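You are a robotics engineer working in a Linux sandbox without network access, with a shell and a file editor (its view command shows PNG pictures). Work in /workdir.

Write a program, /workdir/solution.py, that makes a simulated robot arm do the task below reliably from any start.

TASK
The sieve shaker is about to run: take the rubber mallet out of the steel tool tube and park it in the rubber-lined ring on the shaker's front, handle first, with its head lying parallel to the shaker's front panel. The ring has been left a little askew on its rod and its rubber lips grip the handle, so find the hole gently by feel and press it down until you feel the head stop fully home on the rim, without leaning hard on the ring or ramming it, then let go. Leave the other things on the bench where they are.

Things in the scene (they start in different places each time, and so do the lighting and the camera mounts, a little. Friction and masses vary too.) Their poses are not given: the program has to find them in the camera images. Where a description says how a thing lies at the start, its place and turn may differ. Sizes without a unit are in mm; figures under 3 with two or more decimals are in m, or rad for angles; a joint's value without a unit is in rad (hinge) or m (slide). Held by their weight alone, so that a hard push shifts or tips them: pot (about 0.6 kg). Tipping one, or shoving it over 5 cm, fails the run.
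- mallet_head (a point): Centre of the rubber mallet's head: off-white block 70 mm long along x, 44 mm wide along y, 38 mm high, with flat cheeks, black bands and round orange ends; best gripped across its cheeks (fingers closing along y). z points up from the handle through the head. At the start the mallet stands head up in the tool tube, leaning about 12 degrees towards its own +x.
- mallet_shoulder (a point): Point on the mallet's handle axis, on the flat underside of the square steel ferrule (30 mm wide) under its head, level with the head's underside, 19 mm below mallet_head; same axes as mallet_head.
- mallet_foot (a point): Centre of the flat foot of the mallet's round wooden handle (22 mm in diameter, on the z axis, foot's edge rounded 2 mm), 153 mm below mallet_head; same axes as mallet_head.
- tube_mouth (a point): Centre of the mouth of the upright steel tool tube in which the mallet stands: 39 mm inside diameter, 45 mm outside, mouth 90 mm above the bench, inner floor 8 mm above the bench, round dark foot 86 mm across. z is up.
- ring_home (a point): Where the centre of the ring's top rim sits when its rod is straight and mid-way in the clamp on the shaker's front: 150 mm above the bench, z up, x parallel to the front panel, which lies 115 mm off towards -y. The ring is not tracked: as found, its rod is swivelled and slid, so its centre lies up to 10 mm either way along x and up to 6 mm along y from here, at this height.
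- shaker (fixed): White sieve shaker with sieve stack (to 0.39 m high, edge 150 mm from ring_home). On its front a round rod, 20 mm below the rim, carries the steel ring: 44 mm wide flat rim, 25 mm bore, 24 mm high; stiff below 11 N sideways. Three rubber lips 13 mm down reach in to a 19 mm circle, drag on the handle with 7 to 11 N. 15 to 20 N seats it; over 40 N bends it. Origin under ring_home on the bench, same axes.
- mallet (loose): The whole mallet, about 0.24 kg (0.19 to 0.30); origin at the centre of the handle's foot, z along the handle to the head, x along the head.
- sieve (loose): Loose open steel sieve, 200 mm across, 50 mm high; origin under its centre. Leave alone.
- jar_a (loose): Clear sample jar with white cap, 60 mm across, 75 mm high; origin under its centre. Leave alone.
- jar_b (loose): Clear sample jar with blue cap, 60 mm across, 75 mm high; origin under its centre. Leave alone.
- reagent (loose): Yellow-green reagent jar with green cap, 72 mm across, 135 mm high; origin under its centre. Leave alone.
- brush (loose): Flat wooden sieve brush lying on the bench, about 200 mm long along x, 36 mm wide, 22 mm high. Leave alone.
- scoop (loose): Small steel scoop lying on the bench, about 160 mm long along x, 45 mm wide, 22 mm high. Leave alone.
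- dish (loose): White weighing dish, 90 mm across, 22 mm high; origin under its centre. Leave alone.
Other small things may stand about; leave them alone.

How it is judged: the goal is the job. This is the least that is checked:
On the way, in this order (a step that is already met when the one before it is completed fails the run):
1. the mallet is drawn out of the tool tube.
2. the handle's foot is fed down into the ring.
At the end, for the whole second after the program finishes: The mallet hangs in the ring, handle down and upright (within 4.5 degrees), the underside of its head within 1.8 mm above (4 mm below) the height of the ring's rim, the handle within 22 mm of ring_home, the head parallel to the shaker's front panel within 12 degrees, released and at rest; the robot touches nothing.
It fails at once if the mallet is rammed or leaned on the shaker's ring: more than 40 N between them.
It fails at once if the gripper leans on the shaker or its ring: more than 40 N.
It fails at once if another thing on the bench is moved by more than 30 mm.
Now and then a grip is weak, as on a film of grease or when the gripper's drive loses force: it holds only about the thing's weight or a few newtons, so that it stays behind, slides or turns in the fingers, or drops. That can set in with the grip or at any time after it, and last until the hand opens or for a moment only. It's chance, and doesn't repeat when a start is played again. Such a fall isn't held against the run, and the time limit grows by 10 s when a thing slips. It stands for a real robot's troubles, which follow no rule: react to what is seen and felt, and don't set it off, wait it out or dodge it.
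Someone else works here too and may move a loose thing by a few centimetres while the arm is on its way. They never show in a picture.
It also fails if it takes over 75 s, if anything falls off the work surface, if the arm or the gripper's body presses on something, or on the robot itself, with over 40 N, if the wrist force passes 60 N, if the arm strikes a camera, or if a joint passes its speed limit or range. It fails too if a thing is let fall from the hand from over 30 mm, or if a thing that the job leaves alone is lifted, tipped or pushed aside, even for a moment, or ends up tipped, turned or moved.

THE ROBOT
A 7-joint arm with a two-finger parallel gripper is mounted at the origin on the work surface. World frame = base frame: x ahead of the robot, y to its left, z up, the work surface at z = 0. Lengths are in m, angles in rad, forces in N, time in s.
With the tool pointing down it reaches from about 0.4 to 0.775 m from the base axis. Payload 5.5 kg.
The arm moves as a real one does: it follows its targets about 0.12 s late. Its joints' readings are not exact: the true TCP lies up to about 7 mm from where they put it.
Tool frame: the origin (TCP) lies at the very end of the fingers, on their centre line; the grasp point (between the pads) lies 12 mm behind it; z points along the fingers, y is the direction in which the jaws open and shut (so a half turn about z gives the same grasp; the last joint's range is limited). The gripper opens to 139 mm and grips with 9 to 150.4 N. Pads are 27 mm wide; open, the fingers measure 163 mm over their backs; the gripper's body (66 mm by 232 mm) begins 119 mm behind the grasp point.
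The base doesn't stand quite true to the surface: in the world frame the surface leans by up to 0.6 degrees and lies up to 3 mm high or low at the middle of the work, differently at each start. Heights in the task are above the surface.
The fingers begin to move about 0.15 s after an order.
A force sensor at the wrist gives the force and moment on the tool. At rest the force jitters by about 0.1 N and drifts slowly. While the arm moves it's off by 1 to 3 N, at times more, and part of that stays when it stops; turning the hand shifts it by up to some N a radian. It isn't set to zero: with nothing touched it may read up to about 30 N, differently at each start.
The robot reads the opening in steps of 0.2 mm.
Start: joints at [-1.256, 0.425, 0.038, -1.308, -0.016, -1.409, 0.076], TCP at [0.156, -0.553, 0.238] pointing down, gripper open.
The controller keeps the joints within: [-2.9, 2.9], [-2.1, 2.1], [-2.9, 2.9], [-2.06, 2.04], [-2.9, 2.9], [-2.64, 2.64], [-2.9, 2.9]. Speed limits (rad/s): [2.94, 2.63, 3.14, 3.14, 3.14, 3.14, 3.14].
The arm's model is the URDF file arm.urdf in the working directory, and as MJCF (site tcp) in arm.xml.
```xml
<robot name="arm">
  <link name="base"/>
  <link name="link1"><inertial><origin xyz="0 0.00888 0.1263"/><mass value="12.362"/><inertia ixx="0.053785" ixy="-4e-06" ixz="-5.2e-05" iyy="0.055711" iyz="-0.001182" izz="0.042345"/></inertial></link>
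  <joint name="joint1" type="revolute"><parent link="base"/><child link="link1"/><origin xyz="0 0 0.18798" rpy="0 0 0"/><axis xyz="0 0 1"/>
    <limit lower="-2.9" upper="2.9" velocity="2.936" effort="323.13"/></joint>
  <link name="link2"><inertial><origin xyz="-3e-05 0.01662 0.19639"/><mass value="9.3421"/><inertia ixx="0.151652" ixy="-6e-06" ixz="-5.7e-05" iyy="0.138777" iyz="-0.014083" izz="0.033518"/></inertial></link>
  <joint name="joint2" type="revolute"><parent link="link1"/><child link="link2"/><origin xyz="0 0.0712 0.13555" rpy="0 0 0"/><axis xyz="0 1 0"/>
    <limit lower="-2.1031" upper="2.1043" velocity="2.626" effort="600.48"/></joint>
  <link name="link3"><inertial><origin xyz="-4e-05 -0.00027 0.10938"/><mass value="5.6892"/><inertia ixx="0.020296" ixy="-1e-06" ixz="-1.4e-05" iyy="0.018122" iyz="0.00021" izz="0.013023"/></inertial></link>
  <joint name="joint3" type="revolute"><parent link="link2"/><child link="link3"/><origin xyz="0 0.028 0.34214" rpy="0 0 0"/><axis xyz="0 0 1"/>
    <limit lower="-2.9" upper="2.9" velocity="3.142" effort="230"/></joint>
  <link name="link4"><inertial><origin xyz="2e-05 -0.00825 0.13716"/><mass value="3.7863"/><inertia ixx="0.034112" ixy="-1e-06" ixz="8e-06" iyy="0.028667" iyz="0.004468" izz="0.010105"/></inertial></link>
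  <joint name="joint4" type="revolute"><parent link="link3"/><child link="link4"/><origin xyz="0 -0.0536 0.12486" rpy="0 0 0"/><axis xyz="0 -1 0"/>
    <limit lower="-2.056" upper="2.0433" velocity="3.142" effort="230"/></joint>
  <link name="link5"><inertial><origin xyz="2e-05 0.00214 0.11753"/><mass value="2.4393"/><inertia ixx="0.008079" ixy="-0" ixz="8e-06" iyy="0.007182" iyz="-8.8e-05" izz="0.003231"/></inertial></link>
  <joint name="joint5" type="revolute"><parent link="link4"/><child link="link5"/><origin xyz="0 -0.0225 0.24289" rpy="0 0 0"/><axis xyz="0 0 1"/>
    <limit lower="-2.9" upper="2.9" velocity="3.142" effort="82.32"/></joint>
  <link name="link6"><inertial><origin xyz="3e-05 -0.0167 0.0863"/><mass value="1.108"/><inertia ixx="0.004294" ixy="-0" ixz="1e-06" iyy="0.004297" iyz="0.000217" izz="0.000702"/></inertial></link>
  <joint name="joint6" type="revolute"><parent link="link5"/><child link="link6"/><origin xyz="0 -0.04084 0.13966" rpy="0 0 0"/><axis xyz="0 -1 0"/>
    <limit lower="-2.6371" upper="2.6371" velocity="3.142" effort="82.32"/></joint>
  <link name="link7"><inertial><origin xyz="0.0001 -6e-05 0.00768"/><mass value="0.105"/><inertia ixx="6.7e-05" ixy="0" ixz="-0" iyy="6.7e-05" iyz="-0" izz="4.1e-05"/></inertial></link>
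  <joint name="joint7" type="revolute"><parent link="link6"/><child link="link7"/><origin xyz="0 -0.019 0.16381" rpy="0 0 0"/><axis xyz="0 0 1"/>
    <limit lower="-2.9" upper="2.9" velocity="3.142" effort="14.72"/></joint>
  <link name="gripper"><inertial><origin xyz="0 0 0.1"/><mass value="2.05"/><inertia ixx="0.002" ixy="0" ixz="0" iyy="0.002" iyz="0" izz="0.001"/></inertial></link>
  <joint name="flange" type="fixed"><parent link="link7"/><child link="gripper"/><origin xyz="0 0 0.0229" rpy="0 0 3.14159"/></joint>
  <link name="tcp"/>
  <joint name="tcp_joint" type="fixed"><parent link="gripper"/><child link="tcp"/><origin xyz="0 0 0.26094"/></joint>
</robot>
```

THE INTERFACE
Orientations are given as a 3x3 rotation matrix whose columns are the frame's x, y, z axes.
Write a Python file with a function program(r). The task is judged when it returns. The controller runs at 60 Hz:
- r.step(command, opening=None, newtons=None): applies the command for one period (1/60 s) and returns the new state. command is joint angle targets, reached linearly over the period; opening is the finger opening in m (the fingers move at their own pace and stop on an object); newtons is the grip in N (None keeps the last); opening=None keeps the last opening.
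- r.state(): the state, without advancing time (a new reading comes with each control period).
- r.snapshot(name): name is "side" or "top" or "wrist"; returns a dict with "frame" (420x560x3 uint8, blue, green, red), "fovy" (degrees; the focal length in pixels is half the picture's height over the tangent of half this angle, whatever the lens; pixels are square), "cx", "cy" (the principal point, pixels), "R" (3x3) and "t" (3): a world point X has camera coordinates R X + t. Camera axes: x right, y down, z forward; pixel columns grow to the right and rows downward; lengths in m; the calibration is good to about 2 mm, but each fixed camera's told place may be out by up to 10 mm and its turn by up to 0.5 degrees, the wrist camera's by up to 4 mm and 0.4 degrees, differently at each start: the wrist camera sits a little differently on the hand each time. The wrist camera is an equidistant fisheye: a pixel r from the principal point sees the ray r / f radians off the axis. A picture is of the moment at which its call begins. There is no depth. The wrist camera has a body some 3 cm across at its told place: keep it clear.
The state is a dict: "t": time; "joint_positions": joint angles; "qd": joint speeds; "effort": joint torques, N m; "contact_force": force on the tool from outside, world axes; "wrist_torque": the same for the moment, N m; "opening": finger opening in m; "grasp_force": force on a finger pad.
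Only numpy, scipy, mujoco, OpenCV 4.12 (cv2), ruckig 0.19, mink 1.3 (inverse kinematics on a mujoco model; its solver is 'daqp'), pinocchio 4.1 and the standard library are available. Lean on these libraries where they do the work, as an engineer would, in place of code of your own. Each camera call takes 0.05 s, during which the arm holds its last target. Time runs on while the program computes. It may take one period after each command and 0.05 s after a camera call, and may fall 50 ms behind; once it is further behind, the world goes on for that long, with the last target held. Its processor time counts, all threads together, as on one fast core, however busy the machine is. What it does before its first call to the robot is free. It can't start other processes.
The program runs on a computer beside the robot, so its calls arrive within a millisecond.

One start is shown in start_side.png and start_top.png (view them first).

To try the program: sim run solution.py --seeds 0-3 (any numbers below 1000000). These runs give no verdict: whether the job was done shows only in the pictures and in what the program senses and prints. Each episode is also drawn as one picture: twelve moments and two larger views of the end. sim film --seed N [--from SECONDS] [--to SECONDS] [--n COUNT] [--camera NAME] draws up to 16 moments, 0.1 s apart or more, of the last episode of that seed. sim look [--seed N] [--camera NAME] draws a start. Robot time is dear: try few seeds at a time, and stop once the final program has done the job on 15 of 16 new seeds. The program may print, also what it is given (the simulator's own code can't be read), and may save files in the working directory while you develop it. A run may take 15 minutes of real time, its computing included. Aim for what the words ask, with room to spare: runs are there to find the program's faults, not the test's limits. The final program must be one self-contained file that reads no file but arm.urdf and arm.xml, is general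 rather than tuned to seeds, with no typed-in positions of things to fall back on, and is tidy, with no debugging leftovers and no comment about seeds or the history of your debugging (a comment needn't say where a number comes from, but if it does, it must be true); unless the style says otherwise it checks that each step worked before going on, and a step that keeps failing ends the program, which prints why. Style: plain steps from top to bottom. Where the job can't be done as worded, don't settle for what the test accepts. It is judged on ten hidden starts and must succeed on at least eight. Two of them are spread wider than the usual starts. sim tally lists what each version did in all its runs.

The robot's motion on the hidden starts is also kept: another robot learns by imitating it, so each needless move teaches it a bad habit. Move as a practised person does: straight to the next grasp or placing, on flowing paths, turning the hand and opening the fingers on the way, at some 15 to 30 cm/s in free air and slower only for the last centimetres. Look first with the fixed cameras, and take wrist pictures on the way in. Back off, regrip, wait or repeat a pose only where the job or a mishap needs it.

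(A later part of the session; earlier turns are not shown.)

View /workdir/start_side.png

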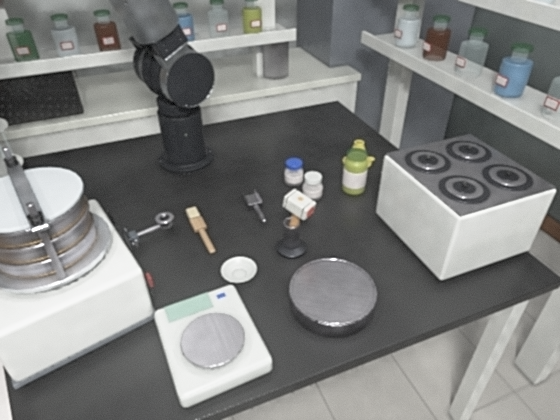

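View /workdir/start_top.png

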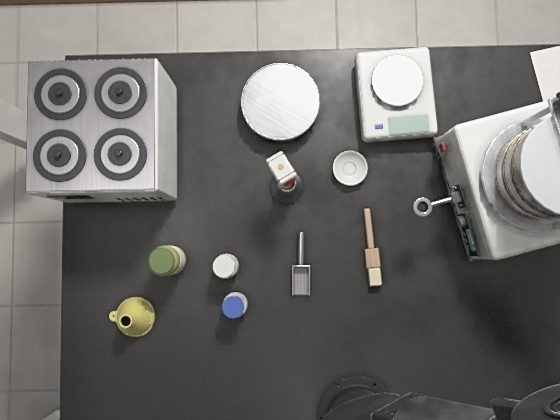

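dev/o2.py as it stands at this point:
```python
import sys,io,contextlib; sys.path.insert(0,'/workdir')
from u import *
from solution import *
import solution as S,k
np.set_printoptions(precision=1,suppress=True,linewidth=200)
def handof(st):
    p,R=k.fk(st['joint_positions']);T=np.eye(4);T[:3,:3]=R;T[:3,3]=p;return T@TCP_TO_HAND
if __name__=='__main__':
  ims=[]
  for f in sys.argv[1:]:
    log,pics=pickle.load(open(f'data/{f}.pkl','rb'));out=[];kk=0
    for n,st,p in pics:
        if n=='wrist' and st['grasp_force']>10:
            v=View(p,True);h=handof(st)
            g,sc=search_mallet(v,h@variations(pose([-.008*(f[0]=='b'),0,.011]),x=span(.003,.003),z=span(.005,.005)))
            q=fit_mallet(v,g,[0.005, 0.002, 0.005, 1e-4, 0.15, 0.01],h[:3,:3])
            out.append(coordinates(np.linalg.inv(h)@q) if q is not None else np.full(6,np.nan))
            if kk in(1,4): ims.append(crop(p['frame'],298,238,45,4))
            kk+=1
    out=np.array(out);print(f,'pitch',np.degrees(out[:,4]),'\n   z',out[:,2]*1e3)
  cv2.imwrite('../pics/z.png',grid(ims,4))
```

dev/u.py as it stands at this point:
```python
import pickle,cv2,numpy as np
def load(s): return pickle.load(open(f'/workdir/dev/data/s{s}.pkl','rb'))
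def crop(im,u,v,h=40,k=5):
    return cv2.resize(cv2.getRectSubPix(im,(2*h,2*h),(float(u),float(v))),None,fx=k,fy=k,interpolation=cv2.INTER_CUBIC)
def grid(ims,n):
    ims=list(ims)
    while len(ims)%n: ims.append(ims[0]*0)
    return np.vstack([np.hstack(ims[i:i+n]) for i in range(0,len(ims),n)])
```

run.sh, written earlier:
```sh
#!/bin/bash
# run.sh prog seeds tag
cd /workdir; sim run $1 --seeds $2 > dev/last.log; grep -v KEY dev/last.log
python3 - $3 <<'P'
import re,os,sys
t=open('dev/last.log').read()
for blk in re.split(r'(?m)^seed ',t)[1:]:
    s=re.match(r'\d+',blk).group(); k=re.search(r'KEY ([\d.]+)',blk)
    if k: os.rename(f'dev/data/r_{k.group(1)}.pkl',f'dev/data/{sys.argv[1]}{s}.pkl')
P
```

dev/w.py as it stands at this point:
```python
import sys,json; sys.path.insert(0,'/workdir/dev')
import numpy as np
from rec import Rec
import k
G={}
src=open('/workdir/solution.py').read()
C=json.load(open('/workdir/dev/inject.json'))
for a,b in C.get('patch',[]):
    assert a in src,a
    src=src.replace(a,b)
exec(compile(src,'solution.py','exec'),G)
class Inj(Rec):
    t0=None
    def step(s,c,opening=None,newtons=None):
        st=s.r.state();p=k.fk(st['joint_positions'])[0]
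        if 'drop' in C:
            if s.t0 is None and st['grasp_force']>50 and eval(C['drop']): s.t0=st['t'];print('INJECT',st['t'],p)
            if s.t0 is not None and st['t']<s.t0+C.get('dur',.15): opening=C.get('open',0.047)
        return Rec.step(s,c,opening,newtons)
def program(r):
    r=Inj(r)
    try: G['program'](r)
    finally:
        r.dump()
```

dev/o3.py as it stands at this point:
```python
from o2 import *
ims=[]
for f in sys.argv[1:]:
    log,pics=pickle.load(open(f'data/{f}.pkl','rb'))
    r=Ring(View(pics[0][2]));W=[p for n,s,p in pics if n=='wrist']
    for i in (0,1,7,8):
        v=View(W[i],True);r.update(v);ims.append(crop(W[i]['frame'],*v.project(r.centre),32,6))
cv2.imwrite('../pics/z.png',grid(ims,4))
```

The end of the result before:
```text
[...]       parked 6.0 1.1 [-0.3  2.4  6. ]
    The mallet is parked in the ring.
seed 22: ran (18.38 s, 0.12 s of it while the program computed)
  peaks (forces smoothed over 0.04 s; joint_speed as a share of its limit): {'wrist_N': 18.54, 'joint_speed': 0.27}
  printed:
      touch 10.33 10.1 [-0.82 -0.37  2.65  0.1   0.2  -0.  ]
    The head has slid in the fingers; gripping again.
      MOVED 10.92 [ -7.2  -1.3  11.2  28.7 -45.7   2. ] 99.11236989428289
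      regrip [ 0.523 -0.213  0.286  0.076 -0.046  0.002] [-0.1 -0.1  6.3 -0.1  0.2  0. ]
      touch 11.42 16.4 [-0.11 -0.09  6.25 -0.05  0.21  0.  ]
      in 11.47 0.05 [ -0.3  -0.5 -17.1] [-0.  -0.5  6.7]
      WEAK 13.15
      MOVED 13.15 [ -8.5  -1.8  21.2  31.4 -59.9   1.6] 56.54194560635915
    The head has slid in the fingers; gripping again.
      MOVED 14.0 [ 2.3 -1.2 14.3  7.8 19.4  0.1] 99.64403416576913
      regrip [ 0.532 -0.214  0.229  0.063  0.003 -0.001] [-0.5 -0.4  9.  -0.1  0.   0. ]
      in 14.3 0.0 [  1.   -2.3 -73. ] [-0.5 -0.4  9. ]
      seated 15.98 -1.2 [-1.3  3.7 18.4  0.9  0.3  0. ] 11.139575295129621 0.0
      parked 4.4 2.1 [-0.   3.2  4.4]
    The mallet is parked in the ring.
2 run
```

```bash
cd /workdir; python3 - <<'E'
s=open('dev/w.py').read()
s=s.replace("        return Rec.step","        if opening==0.07 and s.log[-1][1]!=0.07: s.snapshot('side')\n        return Rec.step")
s=s.replace("    try: G['program'](r)\n","    try:\n        r.snapshot('side'); G['program'](r)\n        for i in range(30): r.step(r.log[-1][0])\n        r.snapshot('side')\n")
open('dev/w.py','w').write(s)
E
echo '{}' > dev/inject.json; F='grep -v -e drawn -e track -e mallet.\[ -e top.\[ -e rim.\['; dev/run.sh dev/w.py 23-28 i | $F
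cat > dev/end.py <<'E'
from o2 import *
ims=[]
for f in sys.argv[1:]:
    log,pics=pickle.load(open(f'data/{f}.pkl','rb'))
    S_=[p for n,s,p in pics if n=='side'];top=View([p for n,s,p in pics if n=='top'][0])
    c=spot_ring(top,BENCH_XS,BENCH_YS,.15);out=[]
    v0=View(S_[0])
    for p in S_[1:]:
        v=View(p);ex=unit(np.r_[(v.eye-c)[:2],0]);ey=np.cross([0,0,1],ex)
        ys=span(.04,.0005);zs=np.arange(-.17,.02,.0005)
        P=c+ys[None,:,None]*ey+zs[:,None,None]*np.array([0,0,1])
        im=v.colours(v.project(P),cv2.INTER_CUBIC);tan=np.maximum((im-v0.colours(v.project(P),cv2.INTER_CUBIC))@TAN-12,0)
        rows=(zs>-.115)&(zs<-.06);w=np.minimum(tan[rows],20);cy=(w*ys).sum(1)/w.sum(1)
        red=np.maximum(im@RED-np.median((im@RED)[rows][tan[rows]>10])-10,0)[zs<-.06].sum(1)
        out+=[np.degrees(np.polyfit(zs[rows],cy,1)[0]),cy.mean()*1e3,(red*zs[zs<-.06]).sum()/red.sum()*1e3]
    print(f,'tilt,y,bandz pressed | released',np.array(out))
    ims+=[crop(p['frame'],*v.project(c-[0,0,.04]),38,5) for p in S_[1:]]
cv2.imwrite('../pics/z.png',grid(ims,4))
E
cd dev; python3 end.py i2{3..8}
```

View /workdir/pics/z.png

```text
seed 23: ran (15.17 s, 0.12 s of it while the program computed)
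  peaks (forces smoothed over 0.04 s; joint_speed as a share of its limit): {'wrist_N': 18.49, 'joint_speed': 0.22}
  printed:
      WEAK 6.58
      MOVED 7.26 [  0.6  -0.8   9.7  -0.5 -12.4   0.2] 149.99971764860675
      touch 9.39 9.9 [ 0.62  0.24  2.96  0.11 -0.12 -0.  ]
      in 9.86 0.33 [  2.5  -0.4 -17.3] [-0.4  1.4  9.5]
      seated 12.18 -0.9 [-1.8  2.9 17.8  0.5  0.7 -0. ] 10.570258087376335 -0.003477032035729105
      parked 3.9 1.4 [-0.4  2.1  3.9]
    The mallet is parked in the ring.
seed 24: ran (29.79 s, 0.12 s of it while the program computed)
  peaks (forces smoothed over 0.04 s; joint_speed as a share of its limit): {'wrist_N': 16.85, 'joint_speed': 0.33}
  printed:
      touch 9.21 2.9 [0.12 0.65 2.87 0.26 0.04 0.01]
      MOVED 17.62 [-0.4  2.9 10.7 10.9  7.8  0.1] 100.02403378486633
      in 20.91 8.93 [ 32.4  13.2 -17.3] [ 0.1 -0.3 -0.4]
      seated 26.79 -8.2 [-0.3  1.9 16.8  0.2  0.6 -0.1] 10.696437236629055 -0.002465276058946392
    Stopped: the mallet is not to be seen in the ring after letting go
seed 25: ran (16.08 s, 0.15 s of it while the program computed)
  peaks (forces smoothed over 0.04 s; joint_speed as a share of its limit): {'wrist_N': 21.35, 'joint_speed': 0.3}
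  printed:
      touch 9.23 -0.9 [-0.12  0.77  3.22  0.34  0.12  0.  ]
      in 10.75 0.7 [ -1.3   2.7 -17.2] [ 0.3 -0.2  9. ]
      seated 13.08 -1.0 [-1.2  4.1 19.1  0.8  0.3 -0. ] 10.401672668226036 -1.1102230246251565e-16
      parked 3.2 1.1 [0.8 1.2 3.2]
    The mallet is parked in the ring.
seed 26: ran (15.71 s, 0.11 s of it while the program computed)
  peaks (forces smoothed over 0.04 s; joint_speed as a share of its limit): {'wrist_N': 19.49, 'joint_speed': 0.28}
  printed:
      touch 10.04 9.9 [-0.29  0.47  2.99  0.19  0.13  0.01]
      in 10.47 0.22 [  0.4  -0.  -18.6] [ 0.4 -0.   1.7]
      seated 12.71 -0.2 [-1.3  4.3 18.3  1.   0.4 -0. ] 9.172361301489943 -8.326672684688674e-17
      parked 3.7 2.0 [0.6 1.9 3.7]
    The mallet is parked in the ring.
seed 27: ran (15.63 s, 0.08 s of it while the program computed)
  peaks (forces smoothed over 0.04 s; joint_speed as a share of its limit): {'wrist_N': 18.5, 'joint_speed': 0.28}
  printed:
      touch 8.58 1.8 [-0.44  0.58  3.2   0.39  0.05  0.01]
      in 10.0 0.63 [ -4.1  -2.3 -17. ] [ 0.9 -0.7  7.4]
      seated 12.63 -2.6 [-0.2  3.8 18.1  0.8  0.1 -0.1] 9.216213437863564 2.7755575615628914e-17
      parked 2.4 1.1 [2.  2.6 2.4]
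    The mallet is parked in the ring.
seed 28: ran (25.05 s, 0.1 s of it while the program computed)
  peaks (forces smoothed over 0.04 s; joint_speed as a share of its limit): {'wrist_N': 18.02, 'joint_speed': 0.34}
  printed:
      touch 9.48 0.4 [ 0.09  0.73  3.28  0.47 -0.1   0.02]
      in 16.7 5.05 [ 25.1 -17.9 -17.2] [ 0.  -0.4 -0.4]
      seated 22.05 -2.2 [-1.7  1.5 17.9  0.3  0.8 -0.2] 11.394587993403936 9.71445146547012e-17
    Stopped: the mallet is not to be seen in the ring after letting go
6 run
i23 tilt,y,bandz pressed | released [   0.    -2.3 -100.7    3.    -6.8  -95.8]
i24 tilt,y,bandz pressed | released [ -1.7  -9.3 -94.6 -46.3   7.1 -77.3]
i25 tilt,y,bandz pressed | released [   0.9    8.8 -110.     2.2    6.1 -105.6]
i26 tilt,y,bandz pressed | released [   0.2  -10.4 -130.8    3.   -14.3 -127.3]
i27 tilt,y,bandz pressed | released [ -1.5  12.5 -97.6   1.8   6.9 -93.2]
i28 tilt,y,bandz pressed | released [  -1.4  -22.8 -136.3    nan    nan  -64.8]
/workdir/dev/end.py:13: RuntimeWarning: invalid value encountered in divide
  rows=(zs>-.115)&(zs<-.06);w=np.minimum(tan[rows],20);cy=(w*ys).sum(1)/w.sum(1)
```

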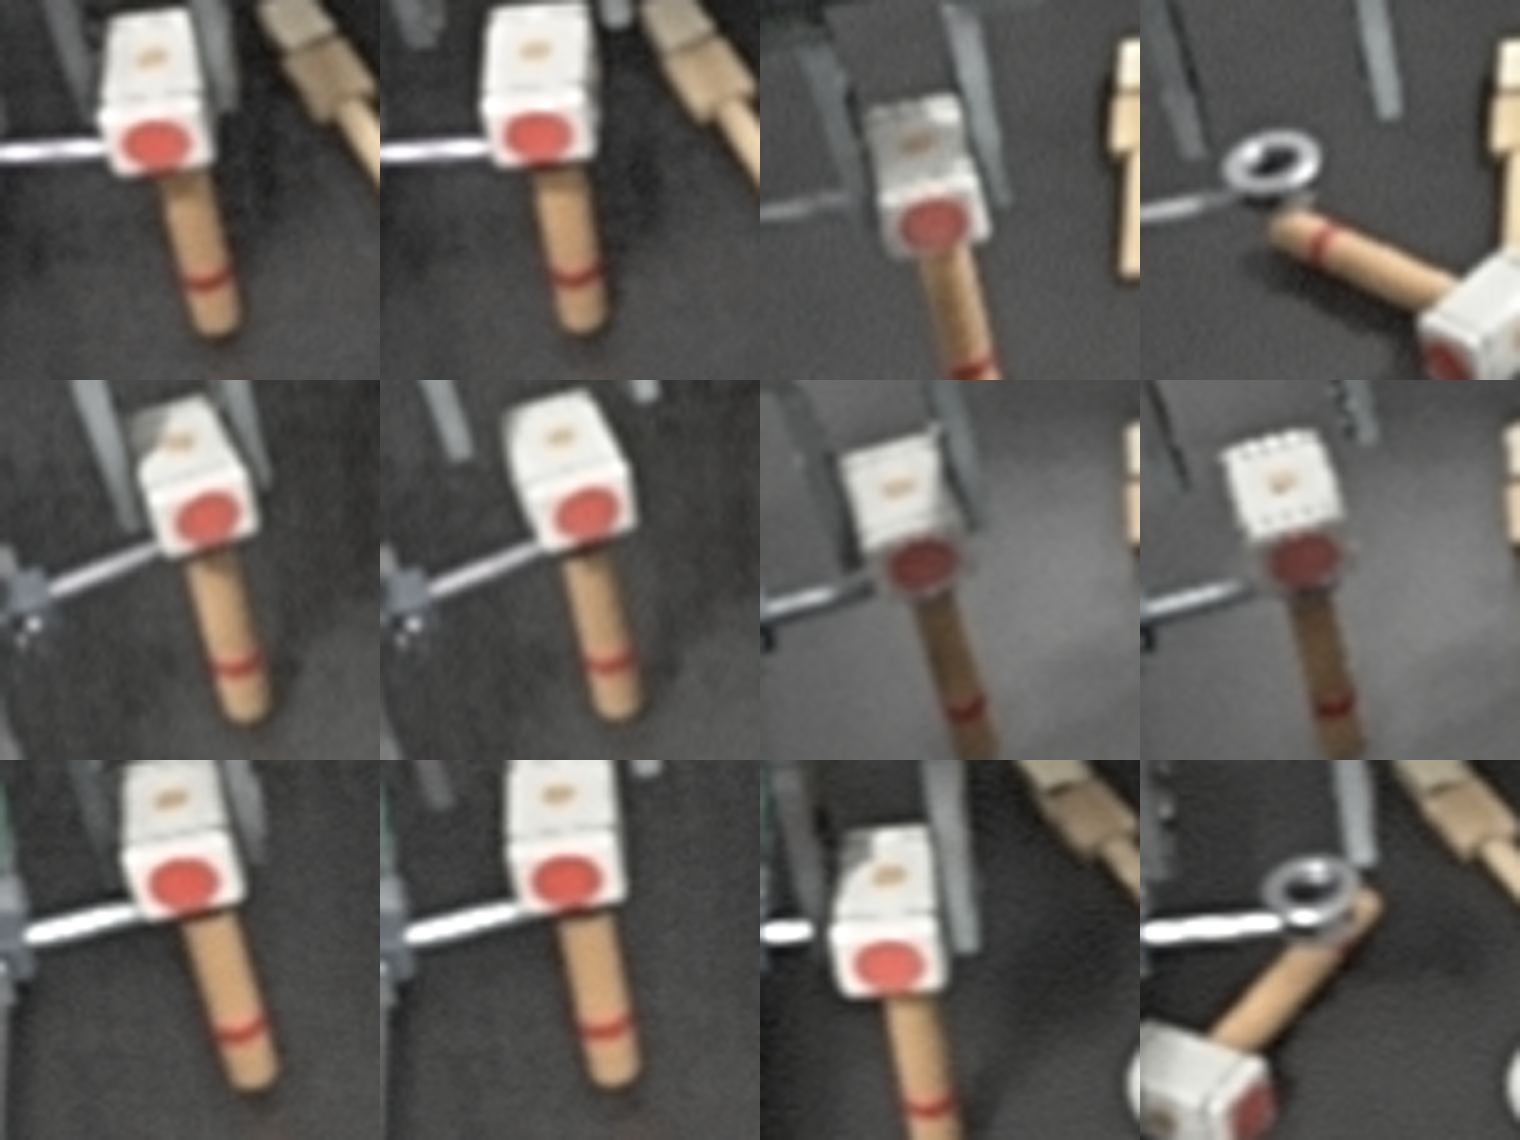

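```bash
cd /workdir/dev; grep -A12 -E "^seed (24|28)" last.log | grep -E "seed|rim|mallet"; cat > cue.py <<'E'
from o2 import *
for a in sys.argv[1:]:
    f,t0=a.split(':');t0=float(t0)
    log,pics=pickle.load(open(f'data/{f}.pkl','rb'))
    T=np.array([l[3]['t'] for l in log]);W=np.array([np.r_[l[3]['contact_force'],l[3]['wrist_torque']] for l in log])
    w0=W[(T>t0-.55)&(T<t0-.25)].mean(0);print(f);p0=None
    for t in np.arange(t0,t0+2.4,.15):
        i=np.searchsorted(T,t);w=W[i-4:i+4].mean(0)-w0
        h=handof(log[i][3]);r=h[:3,:3]@[0,0,-.141-.284];p0=h[:3,3] if p0 is None else p0
        m=w[3:]-np.cross(r,w[:3]);print('  ',round(t,1),(h[:3,3]-p0)*1e3,w[:3],np.array([-m[1],m[0]])/max(w[2],1)*1e3)
E
python3 cue.py i24:9.21 i28:9.48 i25:9.23 i27:8.58 h20:12.58; python3 - <<'E'
from u import *
ims=[]
for f in ('i24','i28','i25','i27'):
    log,pics=pickle.load(open(f'data/{f}.pkl','rb'))
    w=[p['frame'] for n,s,p in pics if n=='wrist'];print([round(s['t'],1) for n,s,p in pics if n=='wrist'][:14])
    ims+=[crop(w[i],298,205,40,5) for i in (7,8,9,10)]
cv2.imwrite('../pics/z.png',grid(ims,4))
E
```

View /workdir/pics/z.png

```text
seed 24: ran (29.79 s, 0.12 s of it while the program computed)
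      rim [ 525.3 -199.4  150. ] 21.8 40 40
      mallet [ 0.5497  0.1612  0.1614 -0.492   0.2129  0.    ] [ 0.5486  0.1616  0.1598 -0.4876  0.2129  0.    ]
      rim [ 525.6 -193.1  150.3] 21.6 40 40
      rim [ 525.4 -194.   150.3] 21.6 40 40
      rim [ 524.2 -194.8  150.3] 22.0 31 31
seed 28: ran (25.05 s, 0.1 s of it while the program computed)
      rim [ 583.6 -144.6  150. ] 21.9 40 40
      mallet [0.675  0.2328 0.1654 0.0403 0.2129 0.    ] [0.6733 0.2332 0.1618 0.0377 0.2129 0.    ]
      rim [ 580.9 -140.3  152.3] 21.9 39 40
      rim [ 581.3 -141.3  152.3] 21.8 40 40
      rim [ 581.2 -142.5  152.3] 22.0 23 23
seed 24 drawn, picture: /workdir/pics/film_68_24.png
seed 25 drawn, picture: /workdir/pics/film_68_25.png
seed 26 drawn, picture: /workdir/pics/film_68_26.png
seed 27 drawn, picture: /workdir/pics/film_68_27.png
seed 28 drawn, picture: /workdir/pics/film_68_28.png
i24
   9.2 [0. 0. 0.] [-0.3  0.8  3.5] [22.2 -3.6]
   9.4 [ 0.4 -0.1 -0. ] [-0.9  1.1  4.9] [30.6 -4. ]
   9.5 [ 0.7 -0.1 -0. ] [-1.1  1.2  4.6] [23.5 11.3]
   9.7 [ 1.1 -0.2 -0.2] [-1.5  1.5  4.9] [24.9 16.6]
   9.8 [ 1.5 -0.3 -0.1] [-2.1  2.1  5. ] [31.2  9.1]
   10.0 [ 2.  -0.5 -0.3] [-2.7  3.1  5.4] [23.1 -7.9]
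   10.1 [ 2.1 -0.6 -0.3] [-2.9  3.6  5.5] [20.3 -5.3]
   10.3 [ 2.2 -0.7 -0.2] [-3.   3.7  5.4] [22.7 -0.6]
   10.4 [ 2.2 -0.7 -0.2] [-3.   3.7  5.3] [25.1 -0.5]
   10.6 [ 2.3 -0.5 -0.2] [-3.2  2.1  5. ] [33.   9.5]
   10.7 [ 2.2 -0.1 -0.2] [-3.   0.6  4.8] [26.1  6.5]
   10.9 [2.  0.1 0. ] [-2.6 -0.3  4.3] [16.8  5.6]
   11.0 [1.9 0.2 0.1] [-2.8 -0.3  4.1] [34.3 -1.7]
   11.2 [2.1 0.1 0.1] [-3.1 -0.   4.2] [27.1  3.7]
   11.3 [ 2.7  0.1 -0.1] [-3.8  0.1  4.7] [24.4  8.4]
   11.5 [ 3.3  0.1 -0.7] [-4.7  0.6  6.3] [23.7 -0.8]
   11.6 [ 3.9 -0.  -0.7] [-5.4  0.9  6.5] [18. 10.]
i28
   9.5 [0. 0. 0.] [-0.1  1.   3.8] [10.8 16.6]
   9.6 [ 0.2  0.  -0.7] [-0.1  1.9  6.5] [-10.9  -6. ]
   9.8 [ 0.2 -0.3 -0.1] [-0.2  3.4  5.1] [ 5.8 -5.9]
   9.9 [ 0.5 -0.7 -0.1] [-0.4  3.6  5. ] [11.  -9.6]
   10.1 [ 0.7 -1.  -0.2] [-0.4  3.8  5.4] [ -5.9 -16.3]
   10.2 [ 0.7 -1.2 -0. ] [-0.5  3.6  5.2] [ -4.5 -10.8]
   10.4 [ 0.8 -1.3  0.2] [-1.   2.9  4.3] [11.6 -7.1]
   10.5 [ 1.1 -1.6 -0. ] [-0.8  3.5  5.1] [ -2.7 -13.3]
   10.7 [ 1.1 -2.1 -0.1] [-0.9  3.7  5.9] [0.6 6.6]
   10.8 [ 1.4 -2.6  0.1] [-1.1  3.5  5.6] [0.2 0.6]
   11.0 [ 1.5 -3.5  0.2] [-1.   2.9  5.2] [-8.2  9. ]
   11.1 [ 1.8 -4.6  0.3] [-1.   3.2  5.4] [-8.5 -8.1]
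   11.3 [ 2.1 -5.4  0.3] [-1.1  3.4  5.2] [ -9.7 -18.2]
   11.4 [ 2.9 -6.2  0.4] [-1.7  2.9  5.2] [-15.2 -14.7]
   11.6 [ 3.5 -6.4  0.3] [-2.7  2.5  5.4] [  1.6 -10.4]
   11.7 [ 4.9 -6.9  0.4] [-2.9  1.1  4.7] [-7.3 -9.5]
   11.9 [ 5.5 -7.   0.4] [-3.   0.9  4.5] [ -3.4 -26.5]
i25
   9.2 [0. 0. 0.] [-0.3  0.9  3.6] [  7.1 -11.6]
   9.4 [ 0.2  0.  -0.5] [-0.9  1.5  6.1] [  9.5 -10. ]
   9.5 [0.2 0.  0. ] [-0.8  0.9  4.3] [ 13.  -25.1]
   9.7 [0.2 0.3 0.1] [-0.9 -0.3  3.7] [34.6 -7.3]
   9.8 [-0.3  1.6 -0.5] [-0.3 -0.1  0.5] [ 90.7 -33.9]
   10.0 [-0.6  2.4 -2.5] [-0.2  0.1  0. ] [ 65.4 -33.5]
   10.1 [-0.6  2.4 -5.2] [-0.1  0.2 -0.2] [ 52.6 -71.7]
   10.3 [-0.5  2.4 -9. ] [-0.1  0.2  0.5] [ 47.5 -71.5]
   10.4 [ -0.4   2.4 -11.2] [-0.6  0.3  3.3] [25.2  1. ]
   10.6 [ -1.    2.5 -15.7] [-0.8  0.3  8.6] [17.8  4.6]
   10.7 [ -1.3   2.6 -17.8] [0.1 0.1 9.9] [ 8.5 -0.8]
   10.9 [ -1.8   2.7 -20.1] [ 0.3 -0.1 10.1] [ 5.4 -0.4]
   11.0 [ -1.8   2.7 -24.8] [-0.4 -0.1 10.5] [12.6  1.5]
   11.2 [ -1.8   2.6 -34.3] [-0. -0. 11.] [-7.9  0.3]
   11.3 [ -1.7   2.6 -49.3] [ 0.2 -0.1 10.9] [-8.6 -6. ]
   11.5 [ -1.7   2.6 -58.3] [-0.2 -0.4 11.5] [2.  5.3]
   11.6 [ -1.6   2.5 -70.7] [ 0.1 -0.4 11. ] [-4.7  0.6]
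i27
   8.6 [0. 0. 0.] [-0.3  0.6  3.6] [25.  46.4]
   8.7 [ 0.1 -0.  -0.7] [-0.5  1.6  6.5] [20.7 16.3]
   8.9 [-0.4 -0.4 -0.2] [0.1 2.3 5.1] [13.3 15.7]
   9.0 [-0.9 -1.3  0.5] [0.2 1.3 3. ] [38.4  9.6]
   9.2 [-2.9 -1.8 -0.1] [ 0.1 -0.2  1.4] [102.   15.2]
   9.3 [-3.7 -2.1 -1.5] [-0.3 -1.   0.5] [153.9  78. ]
   9.5 [-3.7 -2.1 -4.5] [-0.3 -1.3  0.6] [128.7  77.5]
   9.6 [-3.7 -2.1 -7.4] [-0.1 -1.6  0.5] [82.1 92.8]
   9.8 [ -3.8  -2.1 -11. ] [-0.2 -1.4  2.6] [45.9 36.2]
   9.9 [ -4.   -2.2 -13.8] [ 0.4 -1.4  6.3] [ 2.2 34.5]
   10.1 [ -4.6  -2.6 -16.8] [ 1.1 -0.3  8.3] [-3.4 10.4]
   10.2 [ -4.9  -2.8 -20.7] [ 1.2 -0.8  2.5] [27.2  3.8]
   10.4 [ -4.9  -2.8 -24.4] [ 1.1 -0.7  7.2] [4.7 8.4]
   10.5 [ -4.7  -2.9 -29.5] [ 0.8 -0.6  8.7] [ 1.6 12.9]
   10.7 [ -4.7  -2.9 -39.5] [ 1.1 -0.7  9. ] [-7.8 21.7]
   10.8 [ -4.6  -2.9 -55.9] [ 1.5 -0.2  9.1] [-15.4   8.7]
   11.0 [ -4.6  -2.9 -63.5] [1.3 1.1 9.7] [ -1.3 -14.1]
h20
   12.6 [0. 0. 0.] [-0.2  1.4  3.7] [ 16.9 -27.2]
   12.7 [ 0.   0.1 -0.6] [-0.3  1.6  6.7] [  5.2 -13.3]
   12.9 [-0.3  0.1 -0.1] [0.2 0.3 4.5] [ 16.  -12.5]
   13.0 [-1.   0.3  0.8] [ 0.8 -0.3  2. ] [ 34.7 -29.7]
   13.2 [-2.8  1.4 -0.1] [ 0.9 -0.1  2.9] [ 55.4 -48.6]
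   13.3 [-3.4  2.2 -1.6] [1.7 1.1 0. ] [ 27.6 -60. ]
   13.5 [-3.4  2.6 -3.5] [1.7 0.7 1.2] [-7.3 23.2]
   13.6 [-3.6  2.8 -6.2] [2.  0.8 1.2] [ 13.4 -43.3]
   13.8 [-3.8  3.  -8.4] [2.6 0.6 1.6] [-22.6  -1.2]
   13.9 [-4.1  3.2 -9.9] [3.1 0.6 2.9] [ -2.3 -17.5]
   14.1 [ -4.6   3.5 -11. ] [ 4.  -0.2  4.1] [-12.  -11.7]
   14.2 [ -5.1   4.  -12. ] [ 4.7 -1.4  5.4] [2.9 0.2]
   14.4 [ -5.3   4.6 -13.4] [ 5.1 -1.5  6.7] [ -3.2 -15.6]
   14.5 [ -5.4   5.  -14.8] [ 5.4 -2.3  8.9] [-6.2 -6.3]
   14.7 [ -5.1   5.5 -16.5] [ 5.1 -3.2 11. ] [-5.1 -0.6]
   14.8 [ -4.9   5.9 -17.8] [ 4.5 -4.3 12.8] [-1.1  3.1]
   15.0 [ -4.6   6.  -18.8] [ 4.6 -5.6  7.3] [-2.5 -2.5]
[2.0, 3.3, 4.0, 5.1, 5.4, 6.2, 7.3, 7.6, 8.2, 9.3, 9.6, 10.0, 10.3, 10.6]
[2.2, 3.8, 4.5, 5.5, 5.8, 6.5, 7.7, 8.1, 8.6, 9.5, 9.8, 10.1, 10.4, 10.8]
[2.0, 3.2, 3.8, 4.5, 5.5, 5.9, 6.6, 7.5, 7.9, 8.4, 9.3, 9.6, 9.9, 10.2]
[1.9, 3.0, 3.7, 4.8, 5.1, 5.8, 6.8, 7.1, 7.6, 8.8, 9.1, 9.4, 9.7, 10.0]
```

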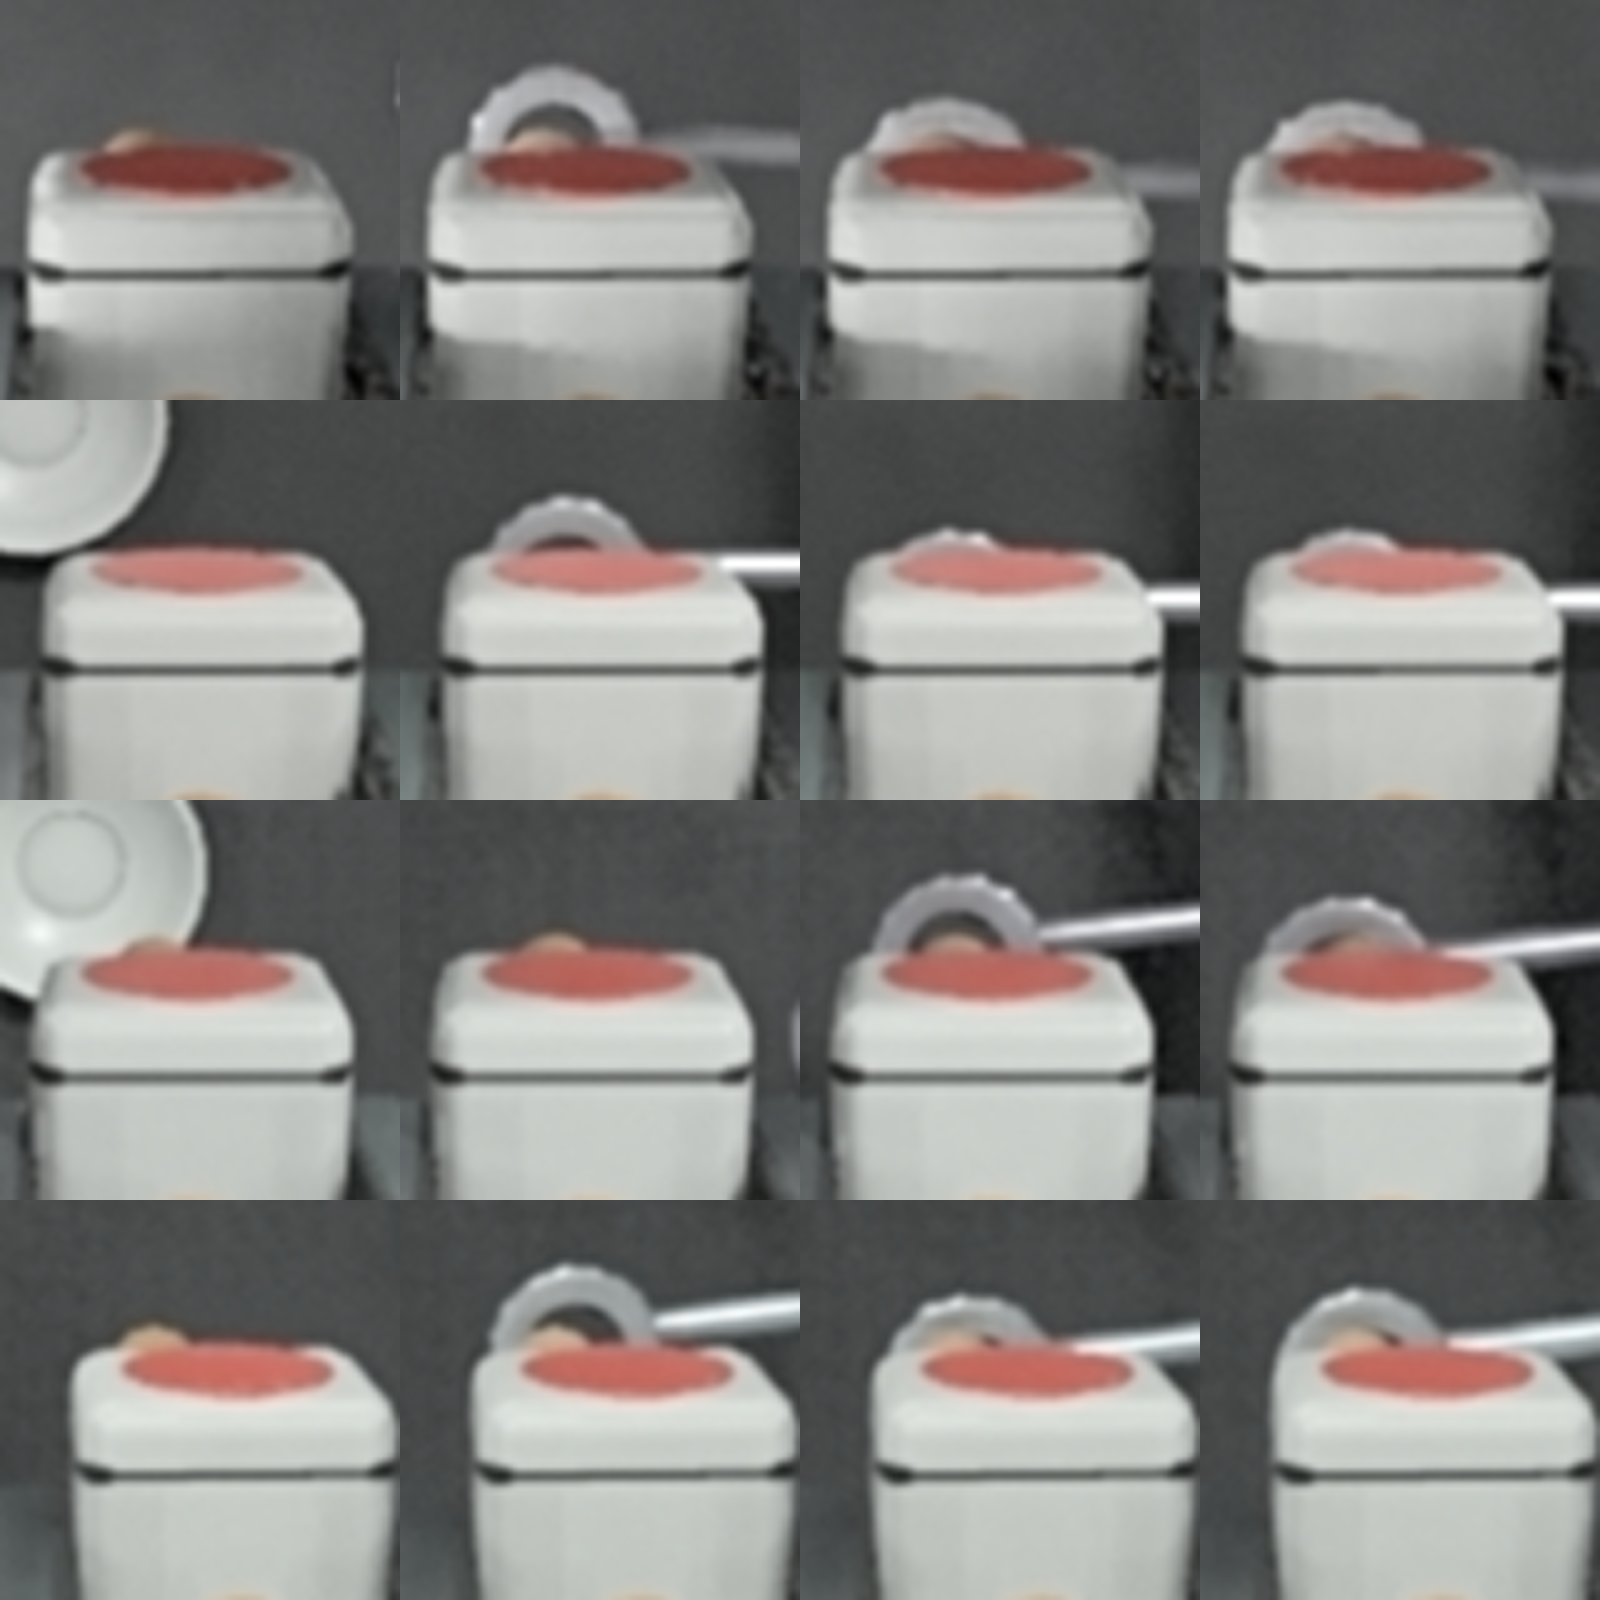

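```bash
cd /workdir/dev; cat > o5.py <<'E'
from o2 import *
def fit_foot(view,mallet,mix):
    head = np.array(list(product((-0.036, 0.036), (-0.010, 0.010), (-0.013, 0.019))))
    head_row = view.project(apply(mallet, head))[:, 1].min()
    c=apply(mallet,[0,0,-.151]);c0=c
    radii=.011+span(.0044,.0002)
    for _ in range(3):
        sp=circle(48);sp=sp[view.project(c+.011*sp)[:,1]<head_row-1.0]
        if len(sp)<5: return None
        g=view.colours(view.project(c+sp[:,None]*radii[:,None]),cv2.INTER_CUBIC)@mix
        e,k_=subpixel_peak(g[:,:-8]-g[:,8:],radii[4:-4]);use=k_>4
        if use.sum()<4: return None
        f=least_squares(lambda p:np.r_[(sp[use,:2]@p+.011-e[use])/6e-4,(c[:2]+p-c0[:2])/.002],[0,0],loss='soft_l1',x_scale=1e-3)
        c=c+[*f.x,0]
    return np.r_[(c-c0)[:2]*1e3,use.sum(),len(sp),np.median(k_)]
for f in sys.argv[1:]:
    log,pics=pickle.load(open(f'data/{f}.pkl','rb'))
    top=View([p for n,s,p in pics if n=='top'][0]);R=Ring(top);m=spot_standing_mallet(top)
    W=[(View(p,True),handof(s),s) for n,s,p in pics if n=='wrist']
    i0=next(i for i,w in enumerate(W) if w[2]['grasp_force']>50)
    with contextlib.redirect_stdout(io.StringIO()):
        for i in (i0-2,i0-1): m=track_standing_mallet(W[i][0],m)
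        v,h,_=W[i0];x,_,z,_,pitch,_=coordinates(np.linalg.inv(h)@m)
        held=np.linalg.inv(h)@fit_mallet(v,h@pose([x,0,z],pitch=pitch),[0.003, 0.003, 0.002, 1e-4, 1e-4, 0.01],h[:3,:3])
        R.centre[2]=m[2,3]-.0095
        R.sight(W[i0+3][0]);R.sight(W[i0+4][0]);c1=R.centre.copy();R.refine(W[i0+5][0],W[i0+5][1]@held)
    foot=np.array([apply(handof(l[3])@held,[0,0,-.153]) for l in log]);T=np.array([l[3]['t'] for l in log])
    d=R.centre[2]-foot[:,2];g=(T>8)&(d>.07)&(d<.1)&(T<T[-1]-1.3);tr=foot[g].mean(0)
    print(f,'true foot error',(R.centre-tr)[:2]*1e3,(c1-tr)[:2]*1e3,*[fit_foot(v,h@held,np.array([-1,1,0.])) for v,h,_ in W[i0+3:i0+6]])
E
python3 o5.py d9 d10 d11 d12 d13 d14 d15 d16 f17 f18 f19 i24 i25 i26 i27
```

```text
d9 true foot error [-1.2  1.5] [-0.4  0.6] None None None
d10 true foot error [-1.1 -0.1] [-0.3  0.5] None [ 2.5  0.1  4.  11.   3.7] None
d11 true foot error [-0.3  0.1] [-0.6 -0.8] None None None
d12 true foot error [-0.   0.5] [0.3 1.1] None None None
d13 true foot error [-0.2  1.7] [0.5 2.2] None None None
d14 true foot error [1.4 0.7] [2.1 0.6] None None None
d15 true foot error [ 2.1 -1.7] [ 1.7 -2.8] None None [ 2.5 -0.7  6.  12.   3.9]
d16 true foot error [-1.2 -0.7] [-0.7 -1.1] None None None
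f17 true foot error [-0.6 -0.6] [ 0.5 -0.2] None None None
f18 true foot error [1.5 0.4] [ 2.3 -0.6] None None None
f19 true foot error [ 2.8 -2.4] [ 2.4 -4. ] None None None
i24 true foot error [-33.7 -13. ] [-32.5 -12.2] None [ 3.3 -0.  10.  13.   4.9] None
i25 true foot error [ 1.2 -2.4] [ 1.8 -1.3] None [ 2.5 -1.8 10.  12.   5.7] [ 3.1 -2.3  9.  11.   4.7]
i26 true foot error [-0.9  0.1] [-1.1 -1.2] None [ 1.6  0.1  4.  11.   3.7] None
i27 true foot error [3.9 2.6] [4.  3.1] None [ 4.2  3.5 13.  13.   7.6] None
```

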